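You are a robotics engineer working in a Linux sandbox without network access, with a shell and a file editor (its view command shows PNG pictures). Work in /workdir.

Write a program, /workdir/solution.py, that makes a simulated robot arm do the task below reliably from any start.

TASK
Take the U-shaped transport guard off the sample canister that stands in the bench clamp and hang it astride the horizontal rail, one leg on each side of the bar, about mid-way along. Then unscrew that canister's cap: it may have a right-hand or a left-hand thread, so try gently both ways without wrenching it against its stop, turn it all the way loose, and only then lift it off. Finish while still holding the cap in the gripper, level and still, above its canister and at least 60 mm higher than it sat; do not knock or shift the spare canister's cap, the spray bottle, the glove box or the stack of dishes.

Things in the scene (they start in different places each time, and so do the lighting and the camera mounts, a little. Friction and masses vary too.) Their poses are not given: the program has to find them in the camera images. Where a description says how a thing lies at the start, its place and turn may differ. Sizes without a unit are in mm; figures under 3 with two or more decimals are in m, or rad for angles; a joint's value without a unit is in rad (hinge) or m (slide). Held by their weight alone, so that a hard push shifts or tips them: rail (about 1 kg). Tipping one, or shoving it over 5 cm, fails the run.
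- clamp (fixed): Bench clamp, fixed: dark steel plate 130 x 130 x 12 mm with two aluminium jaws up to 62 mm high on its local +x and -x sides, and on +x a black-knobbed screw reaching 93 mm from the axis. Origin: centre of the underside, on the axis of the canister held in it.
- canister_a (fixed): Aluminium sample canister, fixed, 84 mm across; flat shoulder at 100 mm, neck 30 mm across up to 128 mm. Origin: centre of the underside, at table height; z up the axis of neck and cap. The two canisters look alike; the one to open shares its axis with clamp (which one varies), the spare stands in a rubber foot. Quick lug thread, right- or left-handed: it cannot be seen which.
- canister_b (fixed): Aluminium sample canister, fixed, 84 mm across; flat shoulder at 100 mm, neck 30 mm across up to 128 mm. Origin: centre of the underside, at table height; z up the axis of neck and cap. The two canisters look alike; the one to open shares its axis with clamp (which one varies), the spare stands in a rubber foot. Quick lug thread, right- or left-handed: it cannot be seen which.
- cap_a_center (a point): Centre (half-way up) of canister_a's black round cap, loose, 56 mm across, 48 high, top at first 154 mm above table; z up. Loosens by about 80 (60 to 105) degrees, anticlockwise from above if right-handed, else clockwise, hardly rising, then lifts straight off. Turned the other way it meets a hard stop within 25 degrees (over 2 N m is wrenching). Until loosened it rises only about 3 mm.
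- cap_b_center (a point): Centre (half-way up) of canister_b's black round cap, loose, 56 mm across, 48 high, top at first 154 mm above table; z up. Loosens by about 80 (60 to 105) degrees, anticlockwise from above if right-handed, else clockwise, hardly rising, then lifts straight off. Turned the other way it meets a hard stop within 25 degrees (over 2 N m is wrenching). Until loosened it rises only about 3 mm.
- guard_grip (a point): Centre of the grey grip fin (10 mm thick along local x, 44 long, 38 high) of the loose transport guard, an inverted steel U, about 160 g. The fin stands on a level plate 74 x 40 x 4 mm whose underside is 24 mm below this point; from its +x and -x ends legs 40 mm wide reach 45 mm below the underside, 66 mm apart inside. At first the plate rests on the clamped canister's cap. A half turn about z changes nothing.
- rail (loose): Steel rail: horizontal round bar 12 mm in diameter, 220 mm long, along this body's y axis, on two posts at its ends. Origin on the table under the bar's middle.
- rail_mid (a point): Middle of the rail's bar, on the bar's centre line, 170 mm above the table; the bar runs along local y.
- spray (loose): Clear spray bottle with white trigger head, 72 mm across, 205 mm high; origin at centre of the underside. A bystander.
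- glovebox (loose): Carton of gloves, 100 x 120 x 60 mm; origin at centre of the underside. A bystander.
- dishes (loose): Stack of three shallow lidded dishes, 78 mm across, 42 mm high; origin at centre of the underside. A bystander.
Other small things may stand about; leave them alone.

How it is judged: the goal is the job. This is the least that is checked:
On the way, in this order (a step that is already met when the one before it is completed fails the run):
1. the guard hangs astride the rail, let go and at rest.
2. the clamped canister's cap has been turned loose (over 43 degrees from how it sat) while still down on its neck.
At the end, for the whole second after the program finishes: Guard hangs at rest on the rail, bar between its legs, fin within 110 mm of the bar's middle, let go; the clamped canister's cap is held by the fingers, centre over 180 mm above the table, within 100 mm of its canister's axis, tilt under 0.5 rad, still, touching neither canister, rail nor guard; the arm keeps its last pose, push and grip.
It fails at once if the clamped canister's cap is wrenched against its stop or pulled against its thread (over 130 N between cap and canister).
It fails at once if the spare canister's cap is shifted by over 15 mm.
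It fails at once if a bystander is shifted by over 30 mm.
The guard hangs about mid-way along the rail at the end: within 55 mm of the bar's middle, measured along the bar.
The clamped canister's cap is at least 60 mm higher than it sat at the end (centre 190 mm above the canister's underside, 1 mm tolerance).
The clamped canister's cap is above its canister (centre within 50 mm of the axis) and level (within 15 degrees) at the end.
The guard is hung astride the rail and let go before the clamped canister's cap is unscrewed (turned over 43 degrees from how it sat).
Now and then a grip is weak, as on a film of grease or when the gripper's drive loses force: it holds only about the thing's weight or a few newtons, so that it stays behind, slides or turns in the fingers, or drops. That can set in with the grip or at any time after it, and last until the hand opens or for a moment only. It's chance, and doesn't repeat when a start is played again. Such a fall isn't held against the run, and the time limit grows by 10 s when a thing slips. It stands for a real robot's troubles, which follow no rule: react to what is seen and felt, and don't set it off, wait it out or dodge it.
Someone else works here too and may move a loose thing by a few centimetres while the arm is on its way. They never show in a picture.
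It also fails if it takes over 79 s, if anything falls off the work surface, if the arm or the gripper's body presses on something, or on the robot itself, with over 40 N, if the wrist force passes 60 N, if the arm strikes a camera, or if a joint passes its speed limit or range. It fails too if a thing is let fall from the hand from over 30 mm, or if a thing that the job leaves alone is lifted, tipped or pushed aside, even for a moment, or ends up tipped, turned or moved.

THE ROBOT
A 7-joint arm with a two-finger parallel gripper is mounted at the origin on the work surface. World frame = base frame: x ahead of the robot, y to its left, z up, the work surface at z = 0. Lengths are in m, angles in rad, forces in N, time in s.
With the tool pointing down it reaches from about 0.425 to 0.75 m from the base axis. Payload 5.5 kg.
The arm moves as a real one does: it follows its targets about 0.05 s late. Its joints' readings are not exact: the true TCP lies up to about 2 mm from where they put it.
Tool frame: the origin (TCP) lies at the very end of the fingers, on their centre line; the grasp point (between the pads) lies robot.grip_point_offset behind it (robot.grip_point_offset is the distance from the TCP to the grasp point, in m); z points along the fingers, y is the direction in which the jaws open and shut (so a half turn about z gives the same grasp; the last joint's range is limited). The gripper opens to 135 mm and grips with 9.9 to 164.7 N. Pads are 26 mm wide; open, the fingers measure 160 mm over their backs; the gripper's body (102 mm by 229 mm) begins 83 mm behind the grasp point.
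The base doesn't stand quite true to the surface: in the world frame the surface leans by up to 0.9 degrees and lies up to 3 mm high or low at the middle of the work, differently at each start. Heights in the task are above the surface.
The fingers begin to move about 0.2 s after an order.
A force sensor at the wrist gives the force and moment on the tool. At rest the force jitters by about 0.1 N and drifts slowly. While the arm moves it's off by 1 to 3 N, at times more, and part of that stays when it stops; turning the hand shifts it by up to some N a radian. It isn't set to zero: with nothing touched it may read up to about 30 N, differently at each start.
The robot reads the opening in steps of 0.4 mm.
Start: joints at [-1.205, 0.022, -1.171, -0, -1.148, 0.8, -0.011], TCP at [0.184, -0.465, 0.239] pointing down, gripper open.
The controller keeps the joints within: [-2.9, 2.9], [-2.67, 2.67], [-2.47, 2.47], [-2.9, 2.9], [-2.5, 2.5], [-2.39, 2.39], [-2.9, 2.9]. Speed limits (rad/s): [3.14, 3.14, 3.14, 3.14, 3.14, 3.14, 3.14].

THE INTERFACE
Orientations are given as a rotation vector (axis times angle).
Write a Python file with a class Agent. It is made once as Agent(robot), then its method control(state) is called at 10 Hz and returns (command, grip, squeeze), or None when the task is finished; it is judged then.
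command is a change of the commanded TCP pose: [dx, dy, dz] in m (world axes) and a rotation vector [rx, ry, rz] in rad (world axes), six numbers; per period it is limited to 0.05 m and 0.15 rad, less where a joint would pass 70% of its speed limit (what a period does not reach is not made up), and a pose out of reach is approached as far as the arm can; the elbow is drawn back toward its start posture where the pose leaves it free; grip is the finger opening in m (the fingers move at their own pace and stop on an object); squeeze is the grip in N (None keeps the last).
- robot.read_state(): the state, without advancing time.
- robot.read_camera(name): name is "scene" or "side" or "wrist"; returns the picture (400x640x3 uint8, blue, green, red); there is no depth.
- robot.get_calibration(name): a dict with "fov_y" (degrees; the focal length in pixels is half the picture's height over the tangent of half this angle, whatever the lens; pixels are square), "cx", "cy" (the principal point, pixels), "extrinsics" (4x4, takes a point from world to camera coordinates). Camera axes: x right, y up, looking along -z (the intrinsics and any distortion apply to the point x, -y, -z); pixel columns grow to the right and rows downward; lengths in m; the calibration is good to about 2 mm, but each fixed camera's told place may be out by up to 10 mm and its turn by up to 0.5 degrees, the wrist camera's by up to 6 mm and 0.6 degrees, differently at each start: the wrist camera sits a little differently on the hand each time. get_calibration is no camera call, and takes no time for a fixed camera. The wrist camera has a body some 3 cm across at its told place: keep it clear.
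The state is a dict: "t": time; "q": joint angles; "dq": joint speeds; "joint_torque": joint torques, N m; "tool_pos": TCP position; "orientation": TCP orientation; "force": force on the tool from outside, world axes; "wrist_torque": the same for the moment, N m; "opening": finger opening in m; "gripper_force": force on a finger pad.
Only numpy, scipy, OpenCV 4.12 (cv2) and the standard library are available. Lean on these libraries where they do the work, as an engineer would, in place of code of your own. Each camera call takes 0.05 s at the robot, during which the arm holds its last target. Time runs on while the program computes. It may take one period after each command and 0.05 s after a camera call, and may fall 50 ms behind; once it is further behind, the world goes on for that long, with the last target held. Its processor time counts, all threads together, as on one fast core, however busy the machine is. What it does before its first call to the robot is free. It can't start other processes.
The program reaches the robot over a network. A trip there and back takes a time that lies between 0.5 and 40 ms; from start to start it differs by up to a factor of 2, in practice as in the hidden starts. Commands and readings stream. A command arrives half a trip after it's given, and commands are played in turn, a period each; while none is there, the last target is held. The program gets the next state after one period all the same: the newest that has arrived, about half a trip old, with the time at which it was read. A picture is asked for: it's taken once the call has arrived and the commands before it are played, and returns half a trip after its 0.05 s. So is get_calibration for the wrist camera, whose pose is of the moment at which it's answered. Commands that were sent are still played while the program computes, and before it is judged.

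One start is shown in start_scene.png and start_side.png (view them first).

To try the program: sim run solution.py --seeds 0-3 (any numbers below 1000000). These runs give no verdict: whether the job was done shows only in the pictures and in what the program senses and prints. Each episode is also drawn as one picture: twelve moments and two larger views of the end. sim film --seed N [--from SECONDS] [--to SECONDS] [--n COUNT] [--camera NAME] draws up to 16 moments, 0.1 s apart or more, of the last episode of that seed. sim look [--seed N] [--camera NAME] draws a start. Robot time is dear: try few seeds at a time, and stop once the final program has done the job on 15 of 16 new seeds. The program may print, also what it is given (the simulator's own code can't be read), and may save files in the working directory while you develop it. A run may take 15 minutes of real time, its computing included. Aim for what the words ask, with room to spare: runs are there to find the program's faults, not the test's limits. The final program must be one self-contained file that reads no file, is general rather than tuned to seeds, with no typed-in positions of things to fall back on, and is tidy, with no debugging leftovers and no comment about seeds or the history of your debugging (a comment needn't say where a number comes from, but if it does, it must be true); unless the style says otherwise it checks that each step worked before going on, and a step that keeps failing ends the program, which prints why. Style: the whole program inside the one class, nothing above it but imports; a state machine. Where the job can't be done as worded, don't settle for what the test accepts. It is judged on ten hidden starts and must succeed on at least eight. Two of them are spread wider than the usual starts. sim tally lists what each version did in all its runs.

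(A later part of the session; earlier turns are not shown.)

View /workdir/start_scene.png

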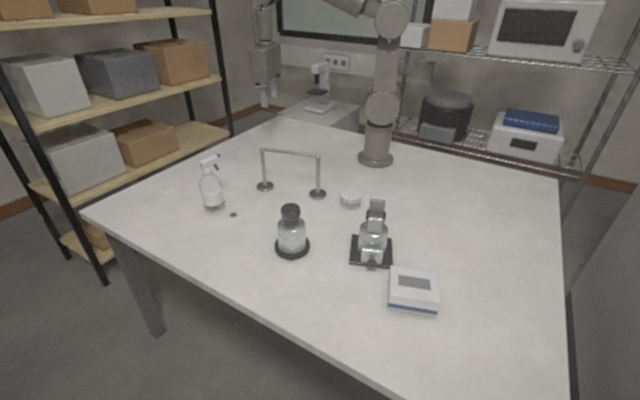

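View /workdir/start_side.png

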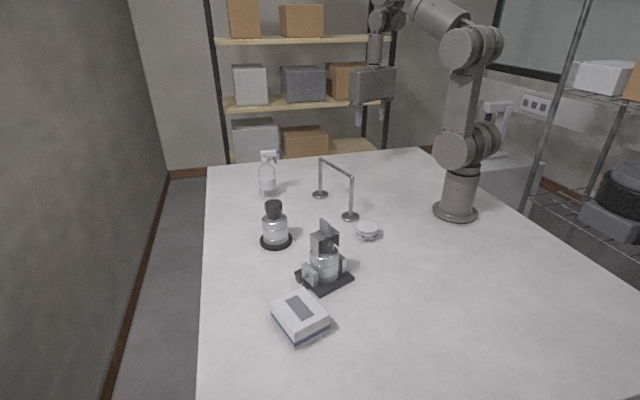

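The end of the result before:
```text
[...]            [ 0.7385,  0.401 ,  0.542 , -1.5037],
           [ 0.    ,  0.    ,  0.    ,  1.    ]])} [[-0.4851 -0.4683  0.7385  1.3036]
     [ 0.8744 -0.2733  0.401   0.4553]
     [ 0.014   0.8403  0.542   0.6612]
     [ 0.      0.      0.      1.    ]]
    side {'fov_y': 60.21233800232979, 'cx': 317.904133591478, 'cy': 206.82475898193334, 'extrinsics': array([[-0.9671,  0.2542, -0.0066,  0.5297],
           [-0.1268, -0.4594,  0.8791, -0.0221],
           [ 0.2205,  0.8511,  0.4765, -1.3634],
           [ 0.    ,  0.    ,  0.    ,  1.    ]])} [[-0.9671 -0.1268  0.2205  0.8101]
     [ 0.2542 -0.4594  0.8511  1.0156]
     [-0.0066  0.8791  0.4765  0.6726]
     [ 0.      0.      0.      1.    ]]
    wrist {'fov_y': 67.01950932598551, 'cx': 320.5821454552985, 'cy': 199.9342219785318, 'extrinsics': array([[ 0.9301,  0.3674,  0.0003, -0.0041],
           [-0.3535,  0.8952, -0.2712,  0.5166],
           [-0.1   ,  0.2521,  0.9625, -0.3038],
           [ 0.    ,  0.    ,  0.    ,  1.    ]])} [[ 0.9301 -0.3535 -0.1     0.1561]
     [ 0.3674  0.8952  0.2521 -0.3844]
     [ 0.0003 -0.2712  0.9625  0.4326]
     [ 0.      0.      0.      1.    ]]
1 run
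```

```bash
cd /workdir; python3 -c "
import cv2,numpy as np
im=[cv2.imread(f'pics/look_{i}.png') for i in range(1,10)]
print(im[0].shape)
cv2.imwrite('m.png',np.vstack([np.hstack(im[i:i+3]) for i in (0,3,6)]))"
```

View /workdir/m.png

```text
(400, 640, 3)
```

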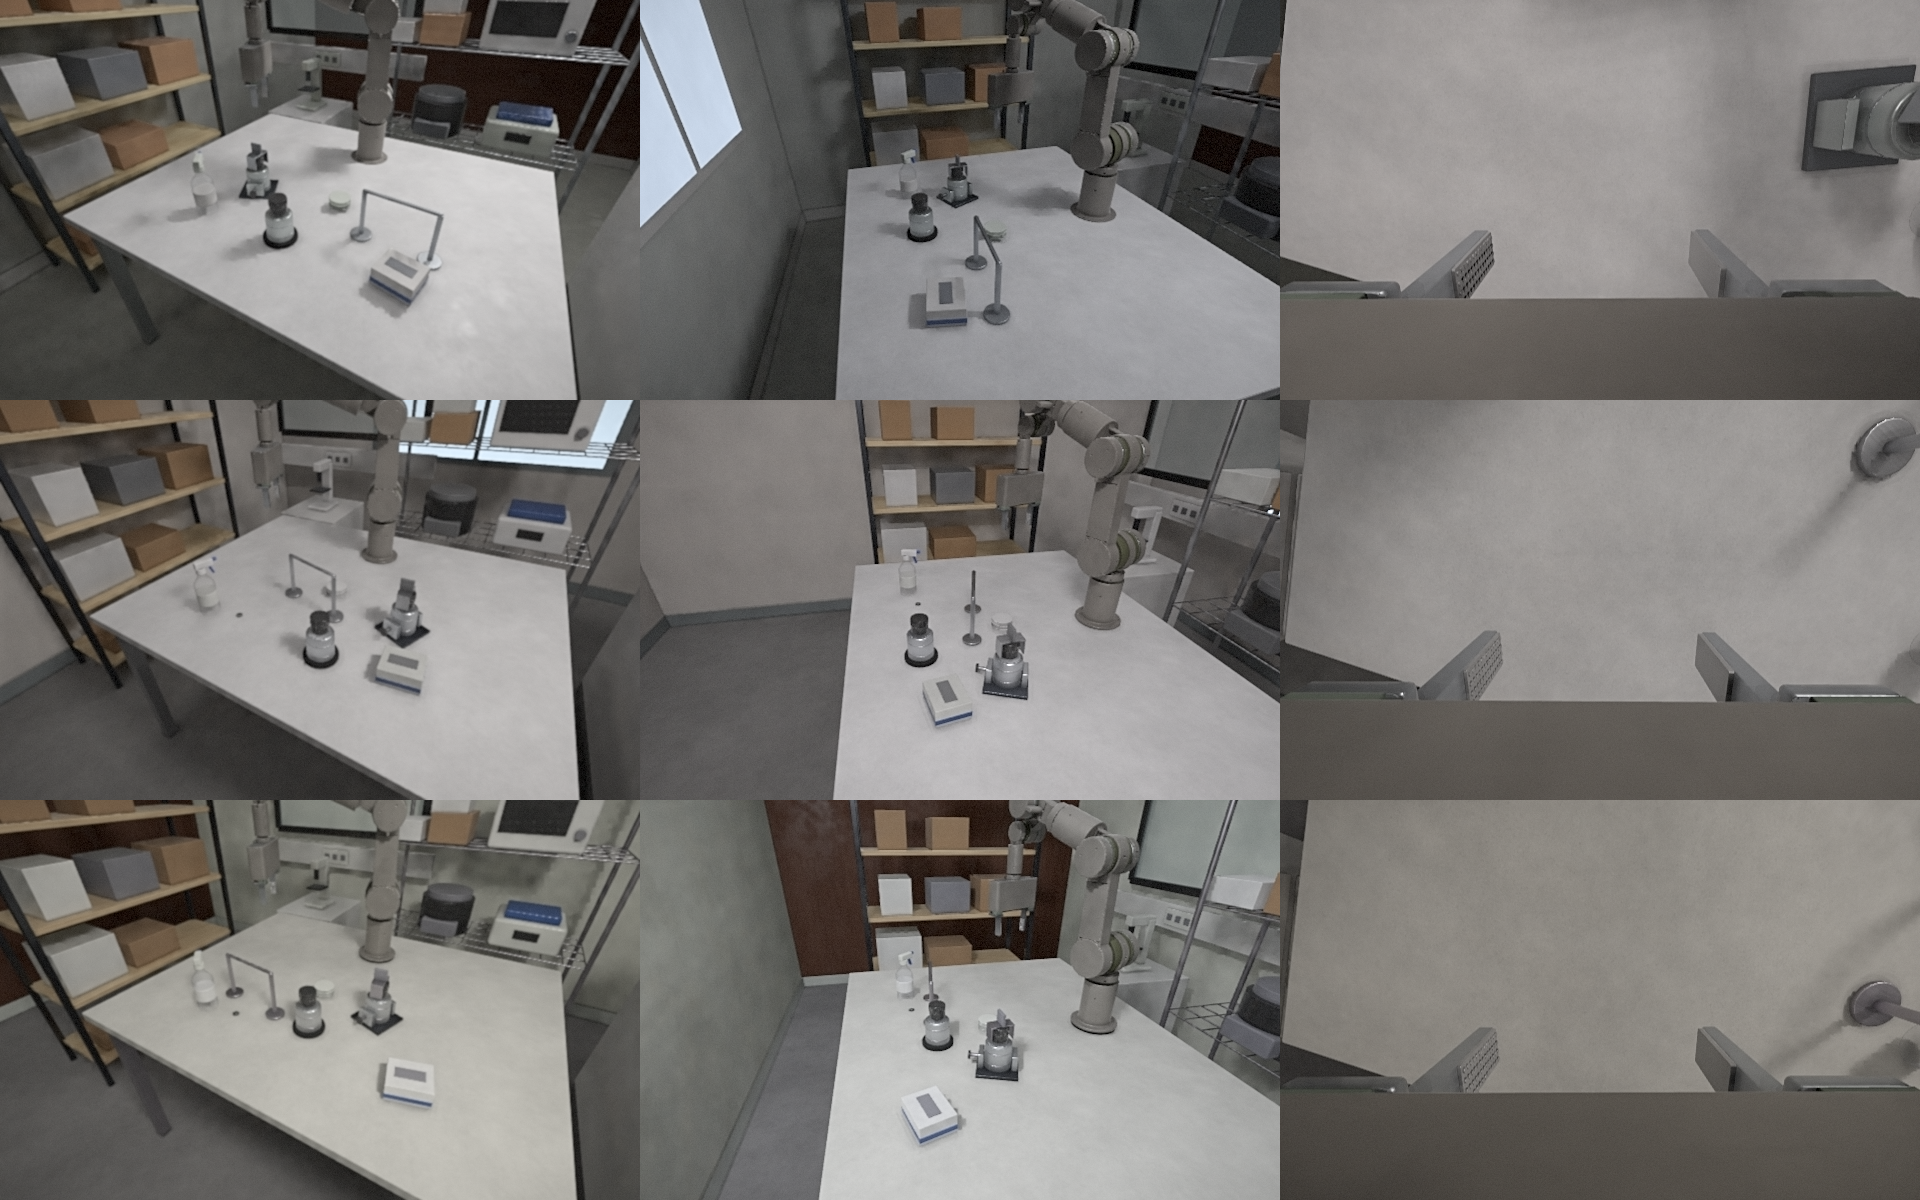

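```bash
cd /workdir; rm pics/*; for s in $(seq 4 19); do sim look --seed $s --camera scene; done >/tmp/l.txt; python3 -c "
import cv2,numpy as np
im=[cv2.imread(l.split()[-1])[90:370,100:560] for l in open('/tmp/l.txt')]
cv2.imwrite('m.png',np.vstack([np.hstack(im[i:i+4]) for i in (0,4,8,12)]))"
mkdir -p data
cat > p1.py <<'E'
import numpy as np, cv2, pickle, os, time
from scipy.spatial.transform import Rotation as Ro
class Agent:
    def __init__(s, robot):
        s.r=robot; s.g=None; s.out=[]
        np.set_printoptions(precision=4,suppress=True)
    def snap(s,n):
        im=s.r.read_camera(n); c=s.r.get_calibration(n); st=s.r.read_state()
        s.out.append((n,im,c,st))
    def go(s,az,r,z,n):
        p0=s.cur; p1=np.array([az,r,z]); prev=p0
        xyz=lambda p:np.array([p[1]*np.cos(p[0]),p[1]*np.sin(p[0]),p[2]])
        for i in range(1,n+1):
            u=i/n; u=u*u*(3-2*u); p=p0+(p1-p0)*u
            yield np.r_[xyz(p)-xyz(prev),0,0,p[0]-prev[0]],0.135,None
            prev=p
        s.cur=p1
        for i in range(3): yield np.zeros(6),0.135,None
        print(s.st['t'],xyz(p1),s.st['tool_pos'],s.st['q'],s.st['force'],s.st['wrist_torque'])
    def run(s):
        p=s.st['tool_pos']; s.cur=np.array([np.arctan2(p[1],p[0]),np.hypot(*p[:2]),p[2]])
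        s.snap('scene'); s.snap('side'); s.snap('wrist')
        yield from s.go(-0.3,0.56,0.43,20)
        s.snap('wrist')
        yield from s.go(0.0,0.56,0.43,8)
        s.snap('wrist'); s.snap('scene'); s.snap('side')
        yield from s.go(0.3,0.56,0.43,8)
        s.snap('wrist')
        pickle.dump(s.out,open('data/a%02d.pkl'%len([f for f in os.listdir('data') if f[0]=='a']),'wb'))
    def control(s, st):
        s.st=st
        if s.g is None: s.g=s.run()
        return next(s.g,None)
E
sim run p1.py --seeds 1; ls data
```

View /workdir/m.png

```text
seed 1: ran (6.43 s)
  peaks (forces smoothed over 0.04 s; joint_speed as a share of its limit): {'wrist_N': 2.67, 'joint_speed': 0.21}
  printed:
    2.5167 [ 0.535  -0.1655  0.43  ] [ 0.5363 -0.1661  0.4318] [-0.3104  0.3829 -0.425   0.0001 -0.8827  1.4474 -0.0114] [ 0.7958 -6.3964 -2.6727] [-0.0642  0.0035  0.0762]
    3.7083 [0.56 0.   0.43] [0.5603 0.0001 0.4302] [-0.01    0.3697 -0.4527  0.0001 -0.8579  1.4619 -0.0105] [ 1.8345 -6.2791 -3.7698] [-0.0671 -0.0537  0.0893]
    5.0333 [0.535  0.1655 0.43  ] [0.5351 0.1652 0.4305] [ 0.2893  0.3631 -0.4638  0.0001 -0.8458  1.4689 -0.0105] [ 1.6024 -6.3622 -3.0754] [-0.0595 -0.0437  0.1103]
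seed 1 drawn, picture: /workdir/pics/film_2_1.png
1 run
a00.pkl
```

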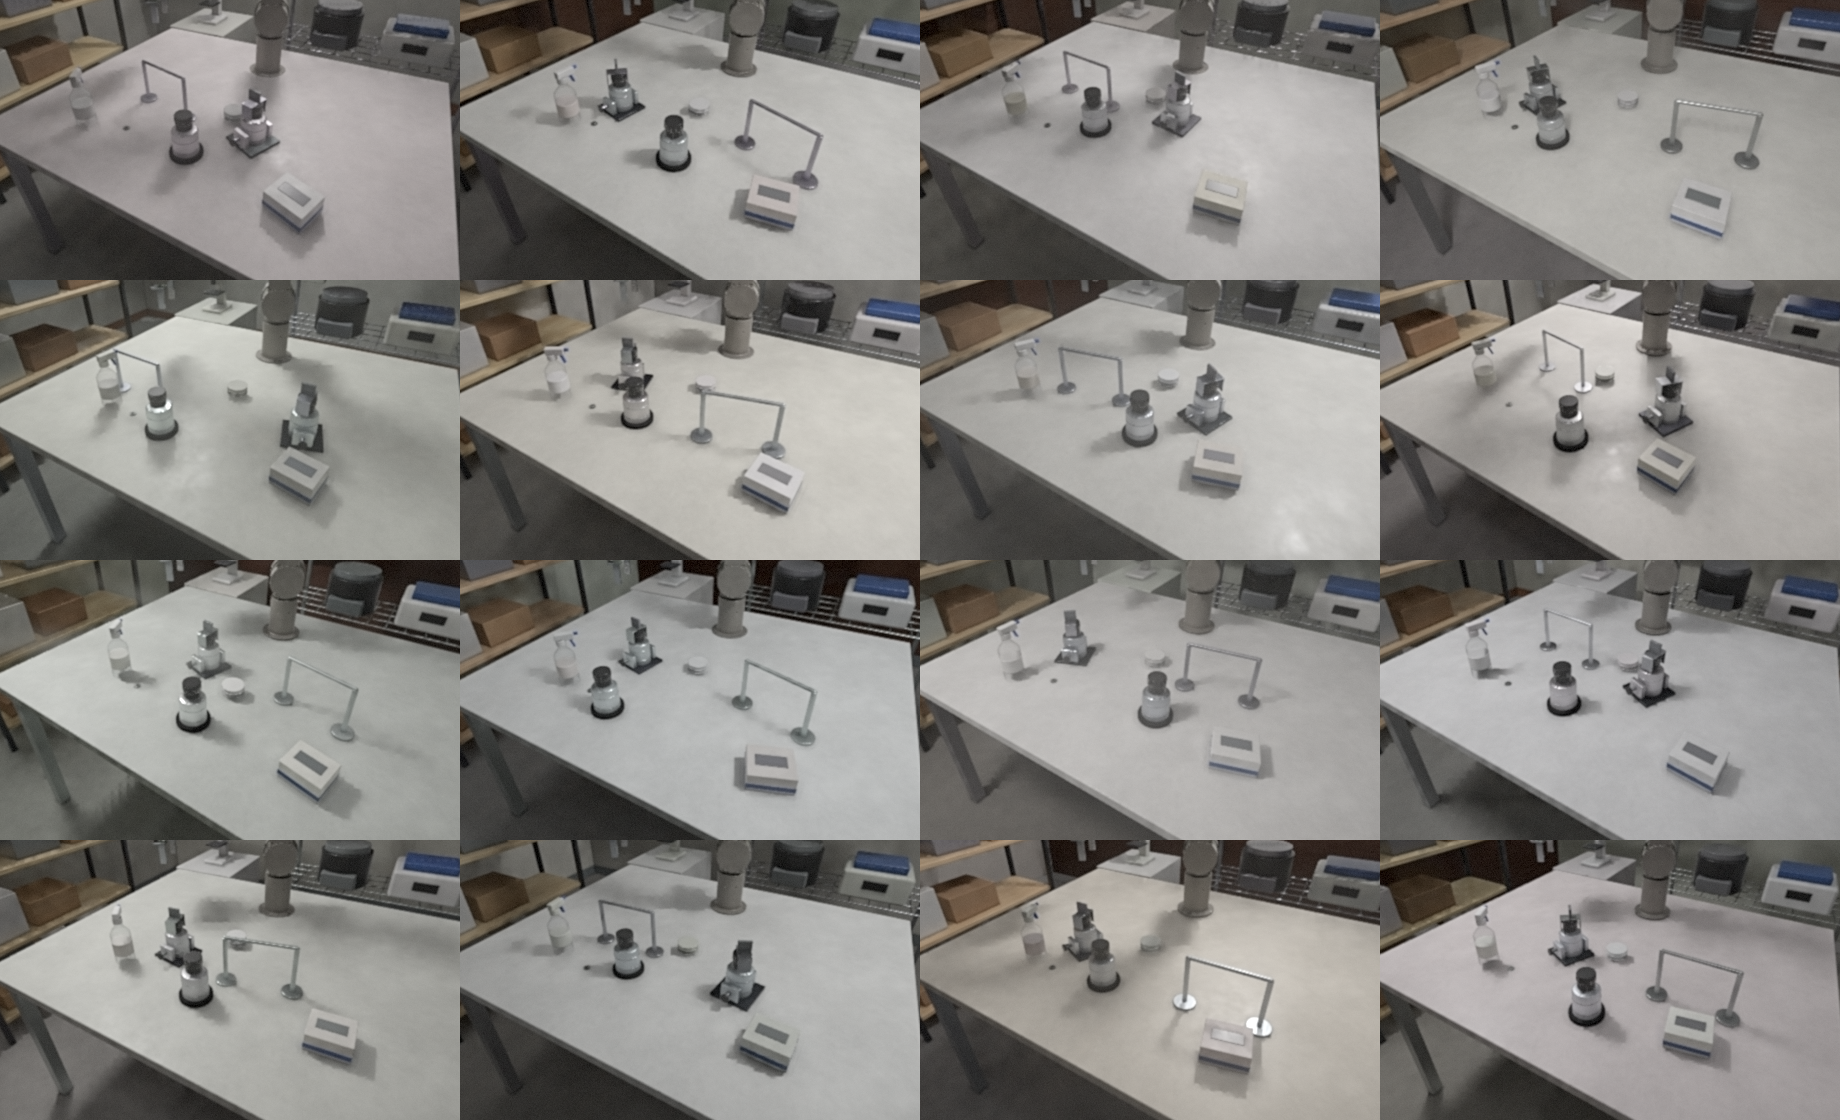

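```bash
cd /workdir; python3 -c "
import cv2,numpy as np,pickle
d=pickle.load(open('data/a00.pkl','rb'))
im=[x[1] for x in d]
cv2.imwrite('m.png',np.vstack([np.hstack([im[3],im[4],im[7]]),np.hstack([im[5],im[6],im[2]])]))"
```

View /workdir/m.png

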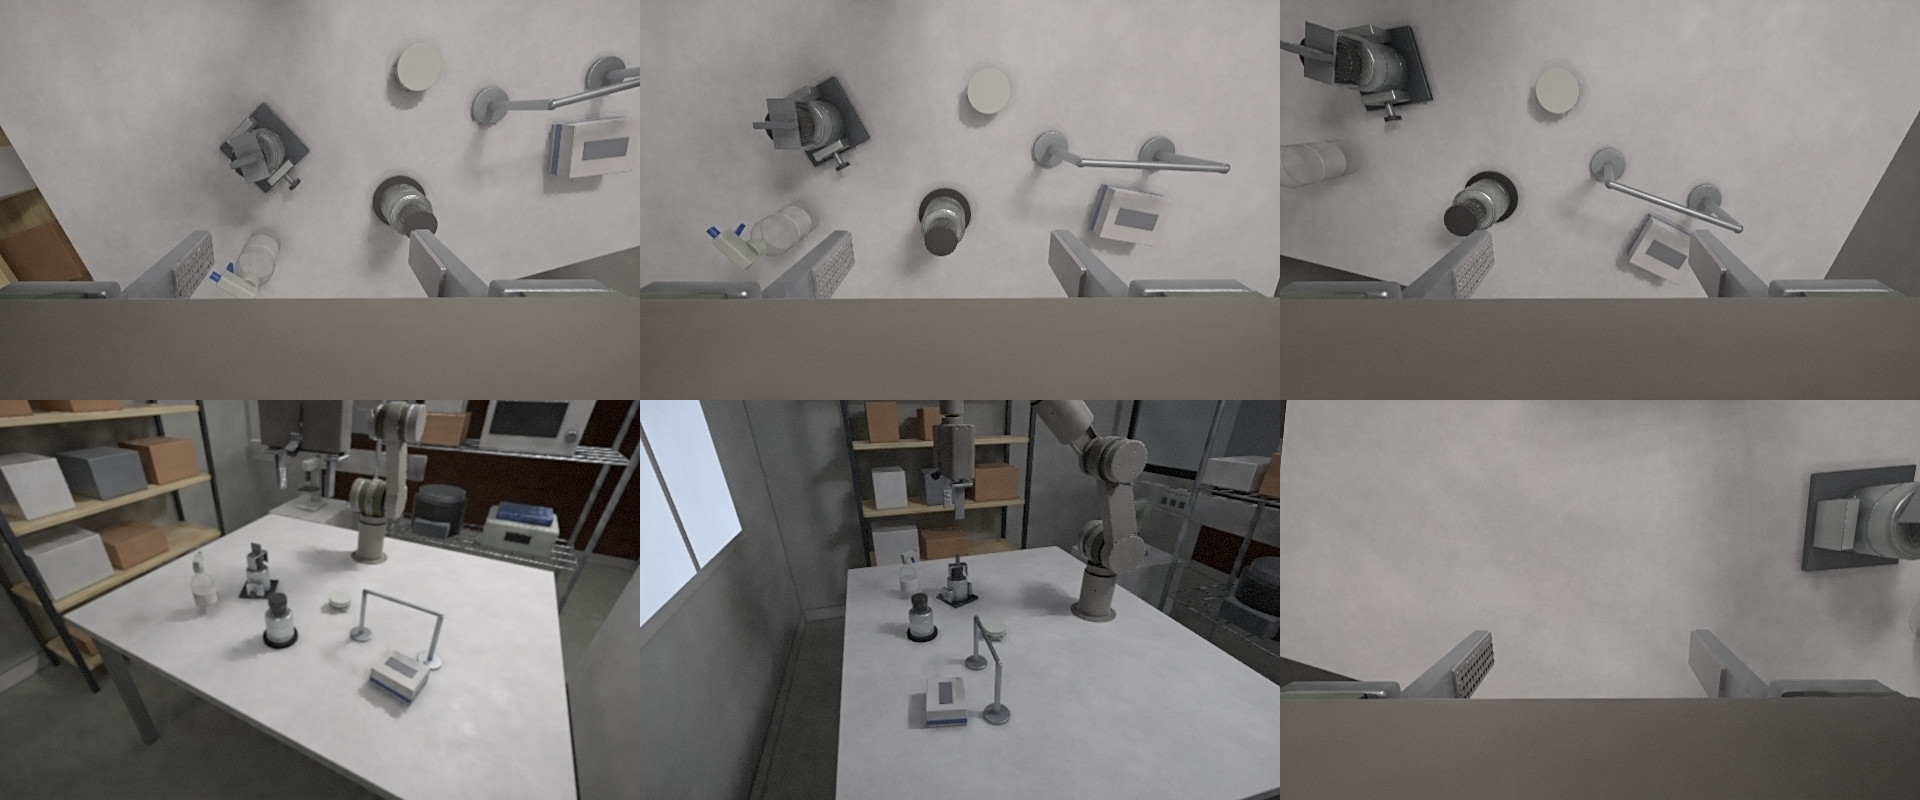

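```bash
cd /workdir; sim run p1.py --seeds 7-12 | grep -v '^    ' ; python3 -c "
import cv2,numpy as np,pickle,glob
from scipy.spatial.transform import Rotation as Ro
np.set_printoptions(precision=4,suppress=True)
ims=[];z=[]
for f in sorted(glob.glob('data/a*')):
  d=pickle.load(open(f,'rb'))
  ims.append(d[4][1]); z.append(cv2.resize(d[2][1][215:305,160:480],None,fx=3,fy=3,interpolation=cv2.INTER_CUBIC))
  for k in (2,4):
    n,im,c,st=d[k]
    T=np.eye(4);T[:3,:3]=Ro.from_rotvec(st['orientation']).as_matrix();T[:3,3]=st['tool_pos']
    M=np.linalg.inv(T)@np.linalg.inv(c['extrinsics'])
    print(M[:3,3],Ro.from_matrix(M[:3,:3]).as_euler('xyz',degrees=True),c['fov_y'],c['cx'],c['cy'],st['opening'])
cv2.imwrite('m.png',np.vstack([np.hstack(ims[1:4]),np.hstack(ims[4:7]),np.hstack(z[0:2]),np.hstack(z[2:4]),np.hstack(z[4:6])]))"
```

View /workdir/m.png

```text
seed 7: ran (6.39 s)
  peaks (forces smoothed over 0.04 s; joint_speed as a share of its limit): {'wrist_N': 2.66, 'joint_speed': 0.21}
  printed:
seed 8: ran (6.42 s)
  peaks (forces smoothed over 0.04 s; joint_speed as a share of its limit): {'wrist_N': 2.66, 'joint_speed': 0.21}
  printed:
seed 9: ran (6.4 s)
  peaks (forces smoothed over 0.04 s; joint_speed as a share of its limit): {'wrist_N': 2.66, 'joint_speed': 0.21}
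  printed:
seed 10: ran (6.47 s)
  peaks (forces smoothed over 0.04 s; joint_speed as a share of its limit): {'wrist_N': 2.67, 'joint_speed': 0.21}
  printed:
seed 11: ran (6.37 s)
  peaks (forces smoothed over 0.04 s; joint_speed as a share of its limit): {'wrist_N': 2.66, 'joint_speed': 0.21}
  printed:
seed 12: ran (6.39 s)
  peaks (forces smoothed over 0.04 s; joint_speed as a share of its limit): {'wrist_N': 2.67, 'joint_speed': 0.21}
  printed:
seed 7 drawn, picture: /workdir/pics/film_8_7.png
seed 8 drawn, picture: /workdir/pics/film_8_8.png
seed 9 drawn, picture: /workdir/pics/film_8_9.png
seed 10 drawn, picture: /workdir/pics/film_8_10.png
seed 11 drawn, picture: /workdir/pics/film_8_11.png
seed 12 drawn, picture: /workdir/pics/film_8_12.png
6 run
[ 0.085   0.0037 -0.1945] [164.1868   0.0155  90.0373] 67.01950932598551 320.5821454552985 199.9342219785318 0.135343
[ 0.085   0.0037 -0.1945] [164.1888   0.0154  90.0372] 67.01950932598551 320.5821454552985 199.9342219785318 0.134966
[ 0.085   0.0037 -0.1945] [164.1869   0.0155  90.0376] 67.01950932598551 320.5821454552985 199.9342219785318 0.135343
[ 0.085   0.0037 -0.1945] [164.1869   0.0155  90.0373] 67.01950932598551 320.5821454552985 199.9342219785318 0.134966
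[ 0.085   0.0037 -0.1945] [164.1868   0.0155  90.0373] 67.01950932598551 320.5821454552985 199.9342219785318 0.135343
[ 0.085   0.0037 -0.1945] [164.187    0.0155  90.0374] 67.01950932598551 320.5821454552985 199.9342219785318 0.134966
[ 0.0851  0.0037 -0.1945] [164.1867   0.0155  90.0375] 67.01950932598551 320.5821454552985 199.9342219785318 0.135343
[ 0.085   0.0037 -0.1945] [164.1871   0.0155  90.0369] 67.01950932598551 320.5821454552985 199.9342219785318 0.134966
[ 0.0851  0.0037 -0.1945] [164.1872   0.0156  90.0372] 67.01950932598551 320.5821454552985 199.9342219785318 0.135343
[ 0.085   0.0037 -0.1945] [164.1864   0.0155  90.0375] 67.01950932598551 320.5821454552985 199.9342219785318 0.134966
[ 0.085   0.0037 -0.1945] [164.1867   0.0155  90.0376] 67.01950932598551 320.5821454552985 199.9342219785318 0.135343
[ 0.0851  0.0037 -0.1945] [164.1865   0.0154  90.0373] 67.01950932598551 320.5821454552985 199.9342219785318 0.134966
[ 0.085   0.0037 -0.1945] [164.1865   0.0154  90.0373] 67.01950932598551 320.5821454552985 199.9342219785318 0.135343
[ 0.085   0.0037 -0.1945] [164.1874   0.0155  90.0377] 67.01950932598551 320.5821454552985 199.9342219785318 0.134966
```

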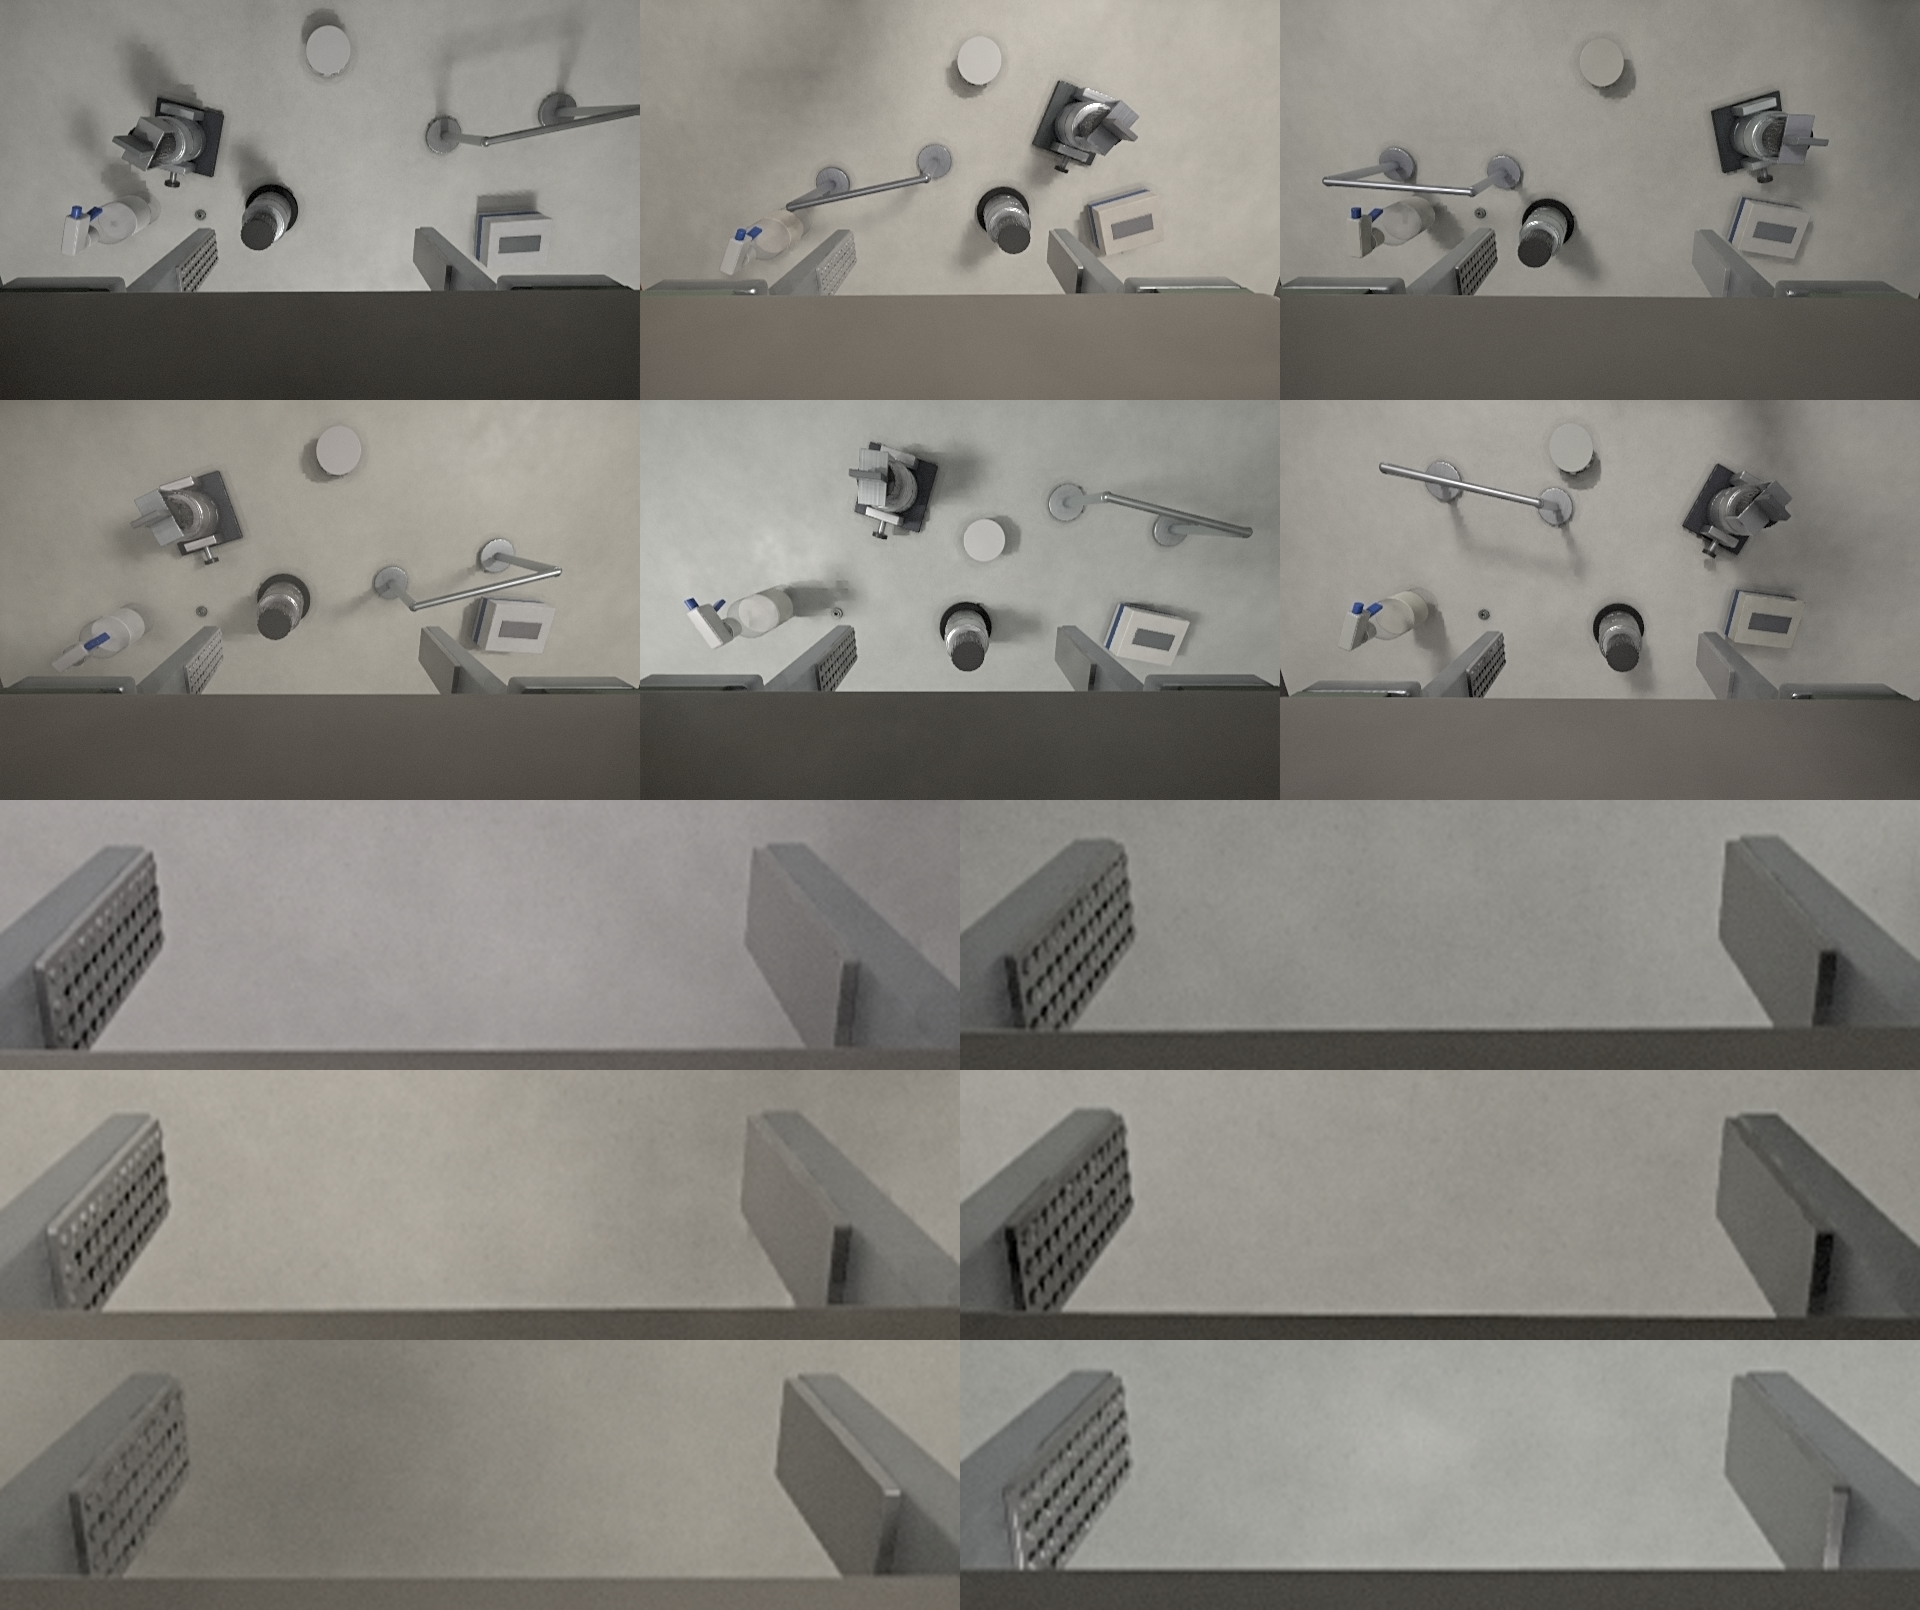

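```bash
cd /workdir; cat > t0.py <<'E'
import cv2,numpy as np,pickle,glob
from scipy.spatial.transform import Rotation as Ro
np.set_printoptions(precision=3,suppress=True)
out=[]
for f in sorted(glob.glob('data/a*')):
  d=pickle.load(open(f,'rb'))
  g=np.mean([cv2.cvtColor(d[k][1],6).astype(float) for k in (2,3,4,7)],0)
  gy=-cv2.Sobel(g,-1,0,1)
  xs=np.r_[5:100:5,220:420:5,540:635:5]; r=[]
  for x in xs:
    c=np.abs(gy[285:305,x-2:x+3].mean(1)); 
    k=[i for i in range(1,19) if c[i]>c[i-1] and c[i]>=c[i+1] and c[i]>0.3*c.max()][-1]
    r.append(285+k+0.5*(c[k-1]-c[k+1])/(c[k-1]-2*c[k]+c[k+1]))
  print(np.polyfit((xs-320)/320,r,2))
  n,im,c,st=d[2]
  T=np.eye(4);T[:3,:3]=Ro.from_rotvec(st['orientation']).as_matrix();T[:3,3]=st['tool_pos']
  E=c['extrinsics']@T; F=200/np.tan(np.radians(c['fov_y']/2))
  z=cv2.resize(im[215:305,100:540],None,fx=4,fy=4,interpolation=cv2.INTER_CUBIC)
  for s in (-1,1):
   for y in (.0675,.08):
    P=np.array([[.013,s*y,-.06,1],[.013,s*y,0,1],[-.013,s*y,0,1],[-.013,s*y,-.06,1]])@E.T
    uv=np.c_[c['cx']+F*P[:,0]/-P[:,2],c['cy']+F*P[:,1]/P[:,2]]
    cv2.polylines(z,[np.int32((uv-[100,215])*4)],False,(0,0,255))
  out.append(z)
cv2.imwrite('m.png',np.vstack(out[:4]))
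E
python3 t0.py
```

View /workdir/m.png

```text
[ -3.353  -3.876 297.758]
Traceback (most recent call last):
  File "/workdir/t0.py", line 12, in <module>
    k=[i for i in range(1,19) if c[i]>c[i-1] and c[i]>=c[i+1] and c[i]>0.3*c.max()][-1]
      ~~~~~~~~~~~~~~~~~~~~~~~~~~~~~~~~~~~~~~~~~~~~~~~~~~~~~~~~~~~~~~~~~~~~~~~~~~~~~^^^^
IndexError: list index out of range
```

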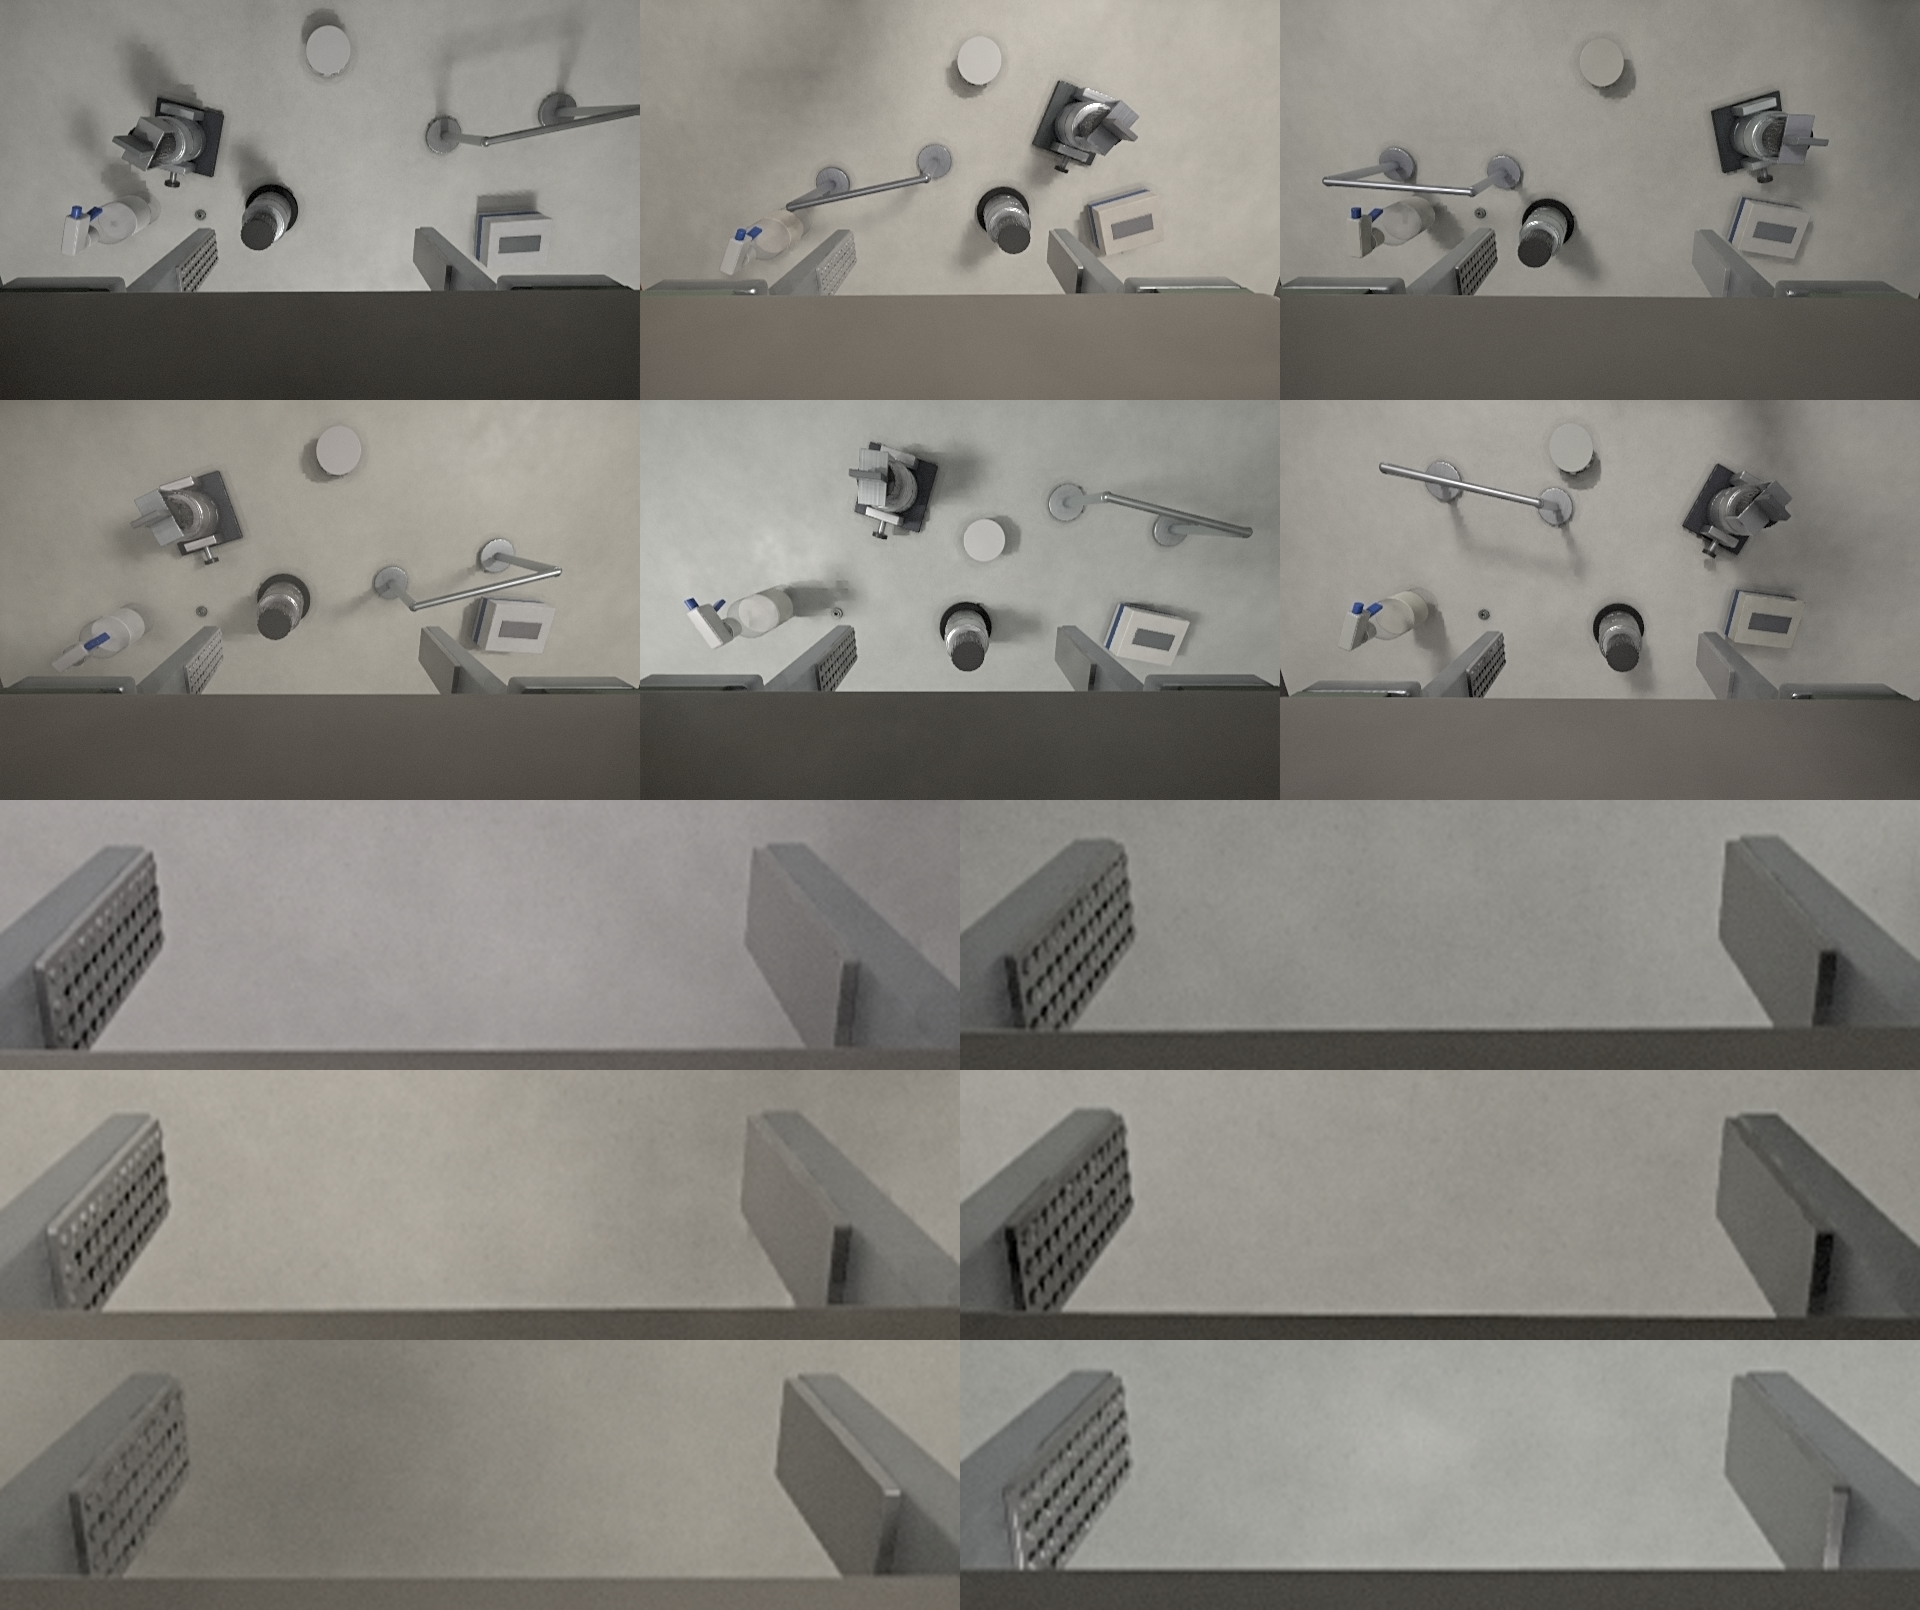

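```bash
cd /workdir; python3 - <<'E'
s=open('t0.py').read()
a=s.index('  gy=');b=s.index('  n,im')
s=s[:a]+'''  gy=np.abs(cv2.Sobel(cv2.blur(g,(21,1)),-1,0,1)); r=[]
  for x in (20,60,100,230,280,320,360,400,540,580,620):
    c=gy[270:320,x]; k=[i for i in range(1,49) if c[i]>c[i-1] and c[i]>=c[i+1] and c[i]>0.25*c.max()][-1]
    r.append(270+k+0.5*(c[k-1]-c[k+1])/(c[k-1]-2*c[k]+c[k+1]))
  print(np.array(r))
'''+s[b:]
open('t0.py','w').write(s)
E
python3 t0.py
```

View /workdir/m.png

```text
[298.725 298.45  298.244 298.1   298.011 297.961 297.819 297.471 291.213
 291.195 296.144]
[291.82  291.704 291.133 291.557 291.166 291.072 290.995 290.811 289.318
 289.029 289.092]
[295.332 294.968 294.882 294.898 294.452 294.175 294.06  293.968 288.057
 287.574 292.968]
[288.257 293.772 293.765 295.61  295.987 296.08  296.313 296.816 297.233
 297.755 297.851]
[293.264 293.016 292.995 293.869 293.878 293.865 293.836 293.82  293.68
 293.723 288.119]
[289.926 289.976 290.084 291.053 291.045 291.05  290.958 290.951 289.929
 290.042 290.348]
[296.44  296.463 296.78  297.972 298.078 298.137 298.354 298.839 298.927
 299.211 299.707]
```

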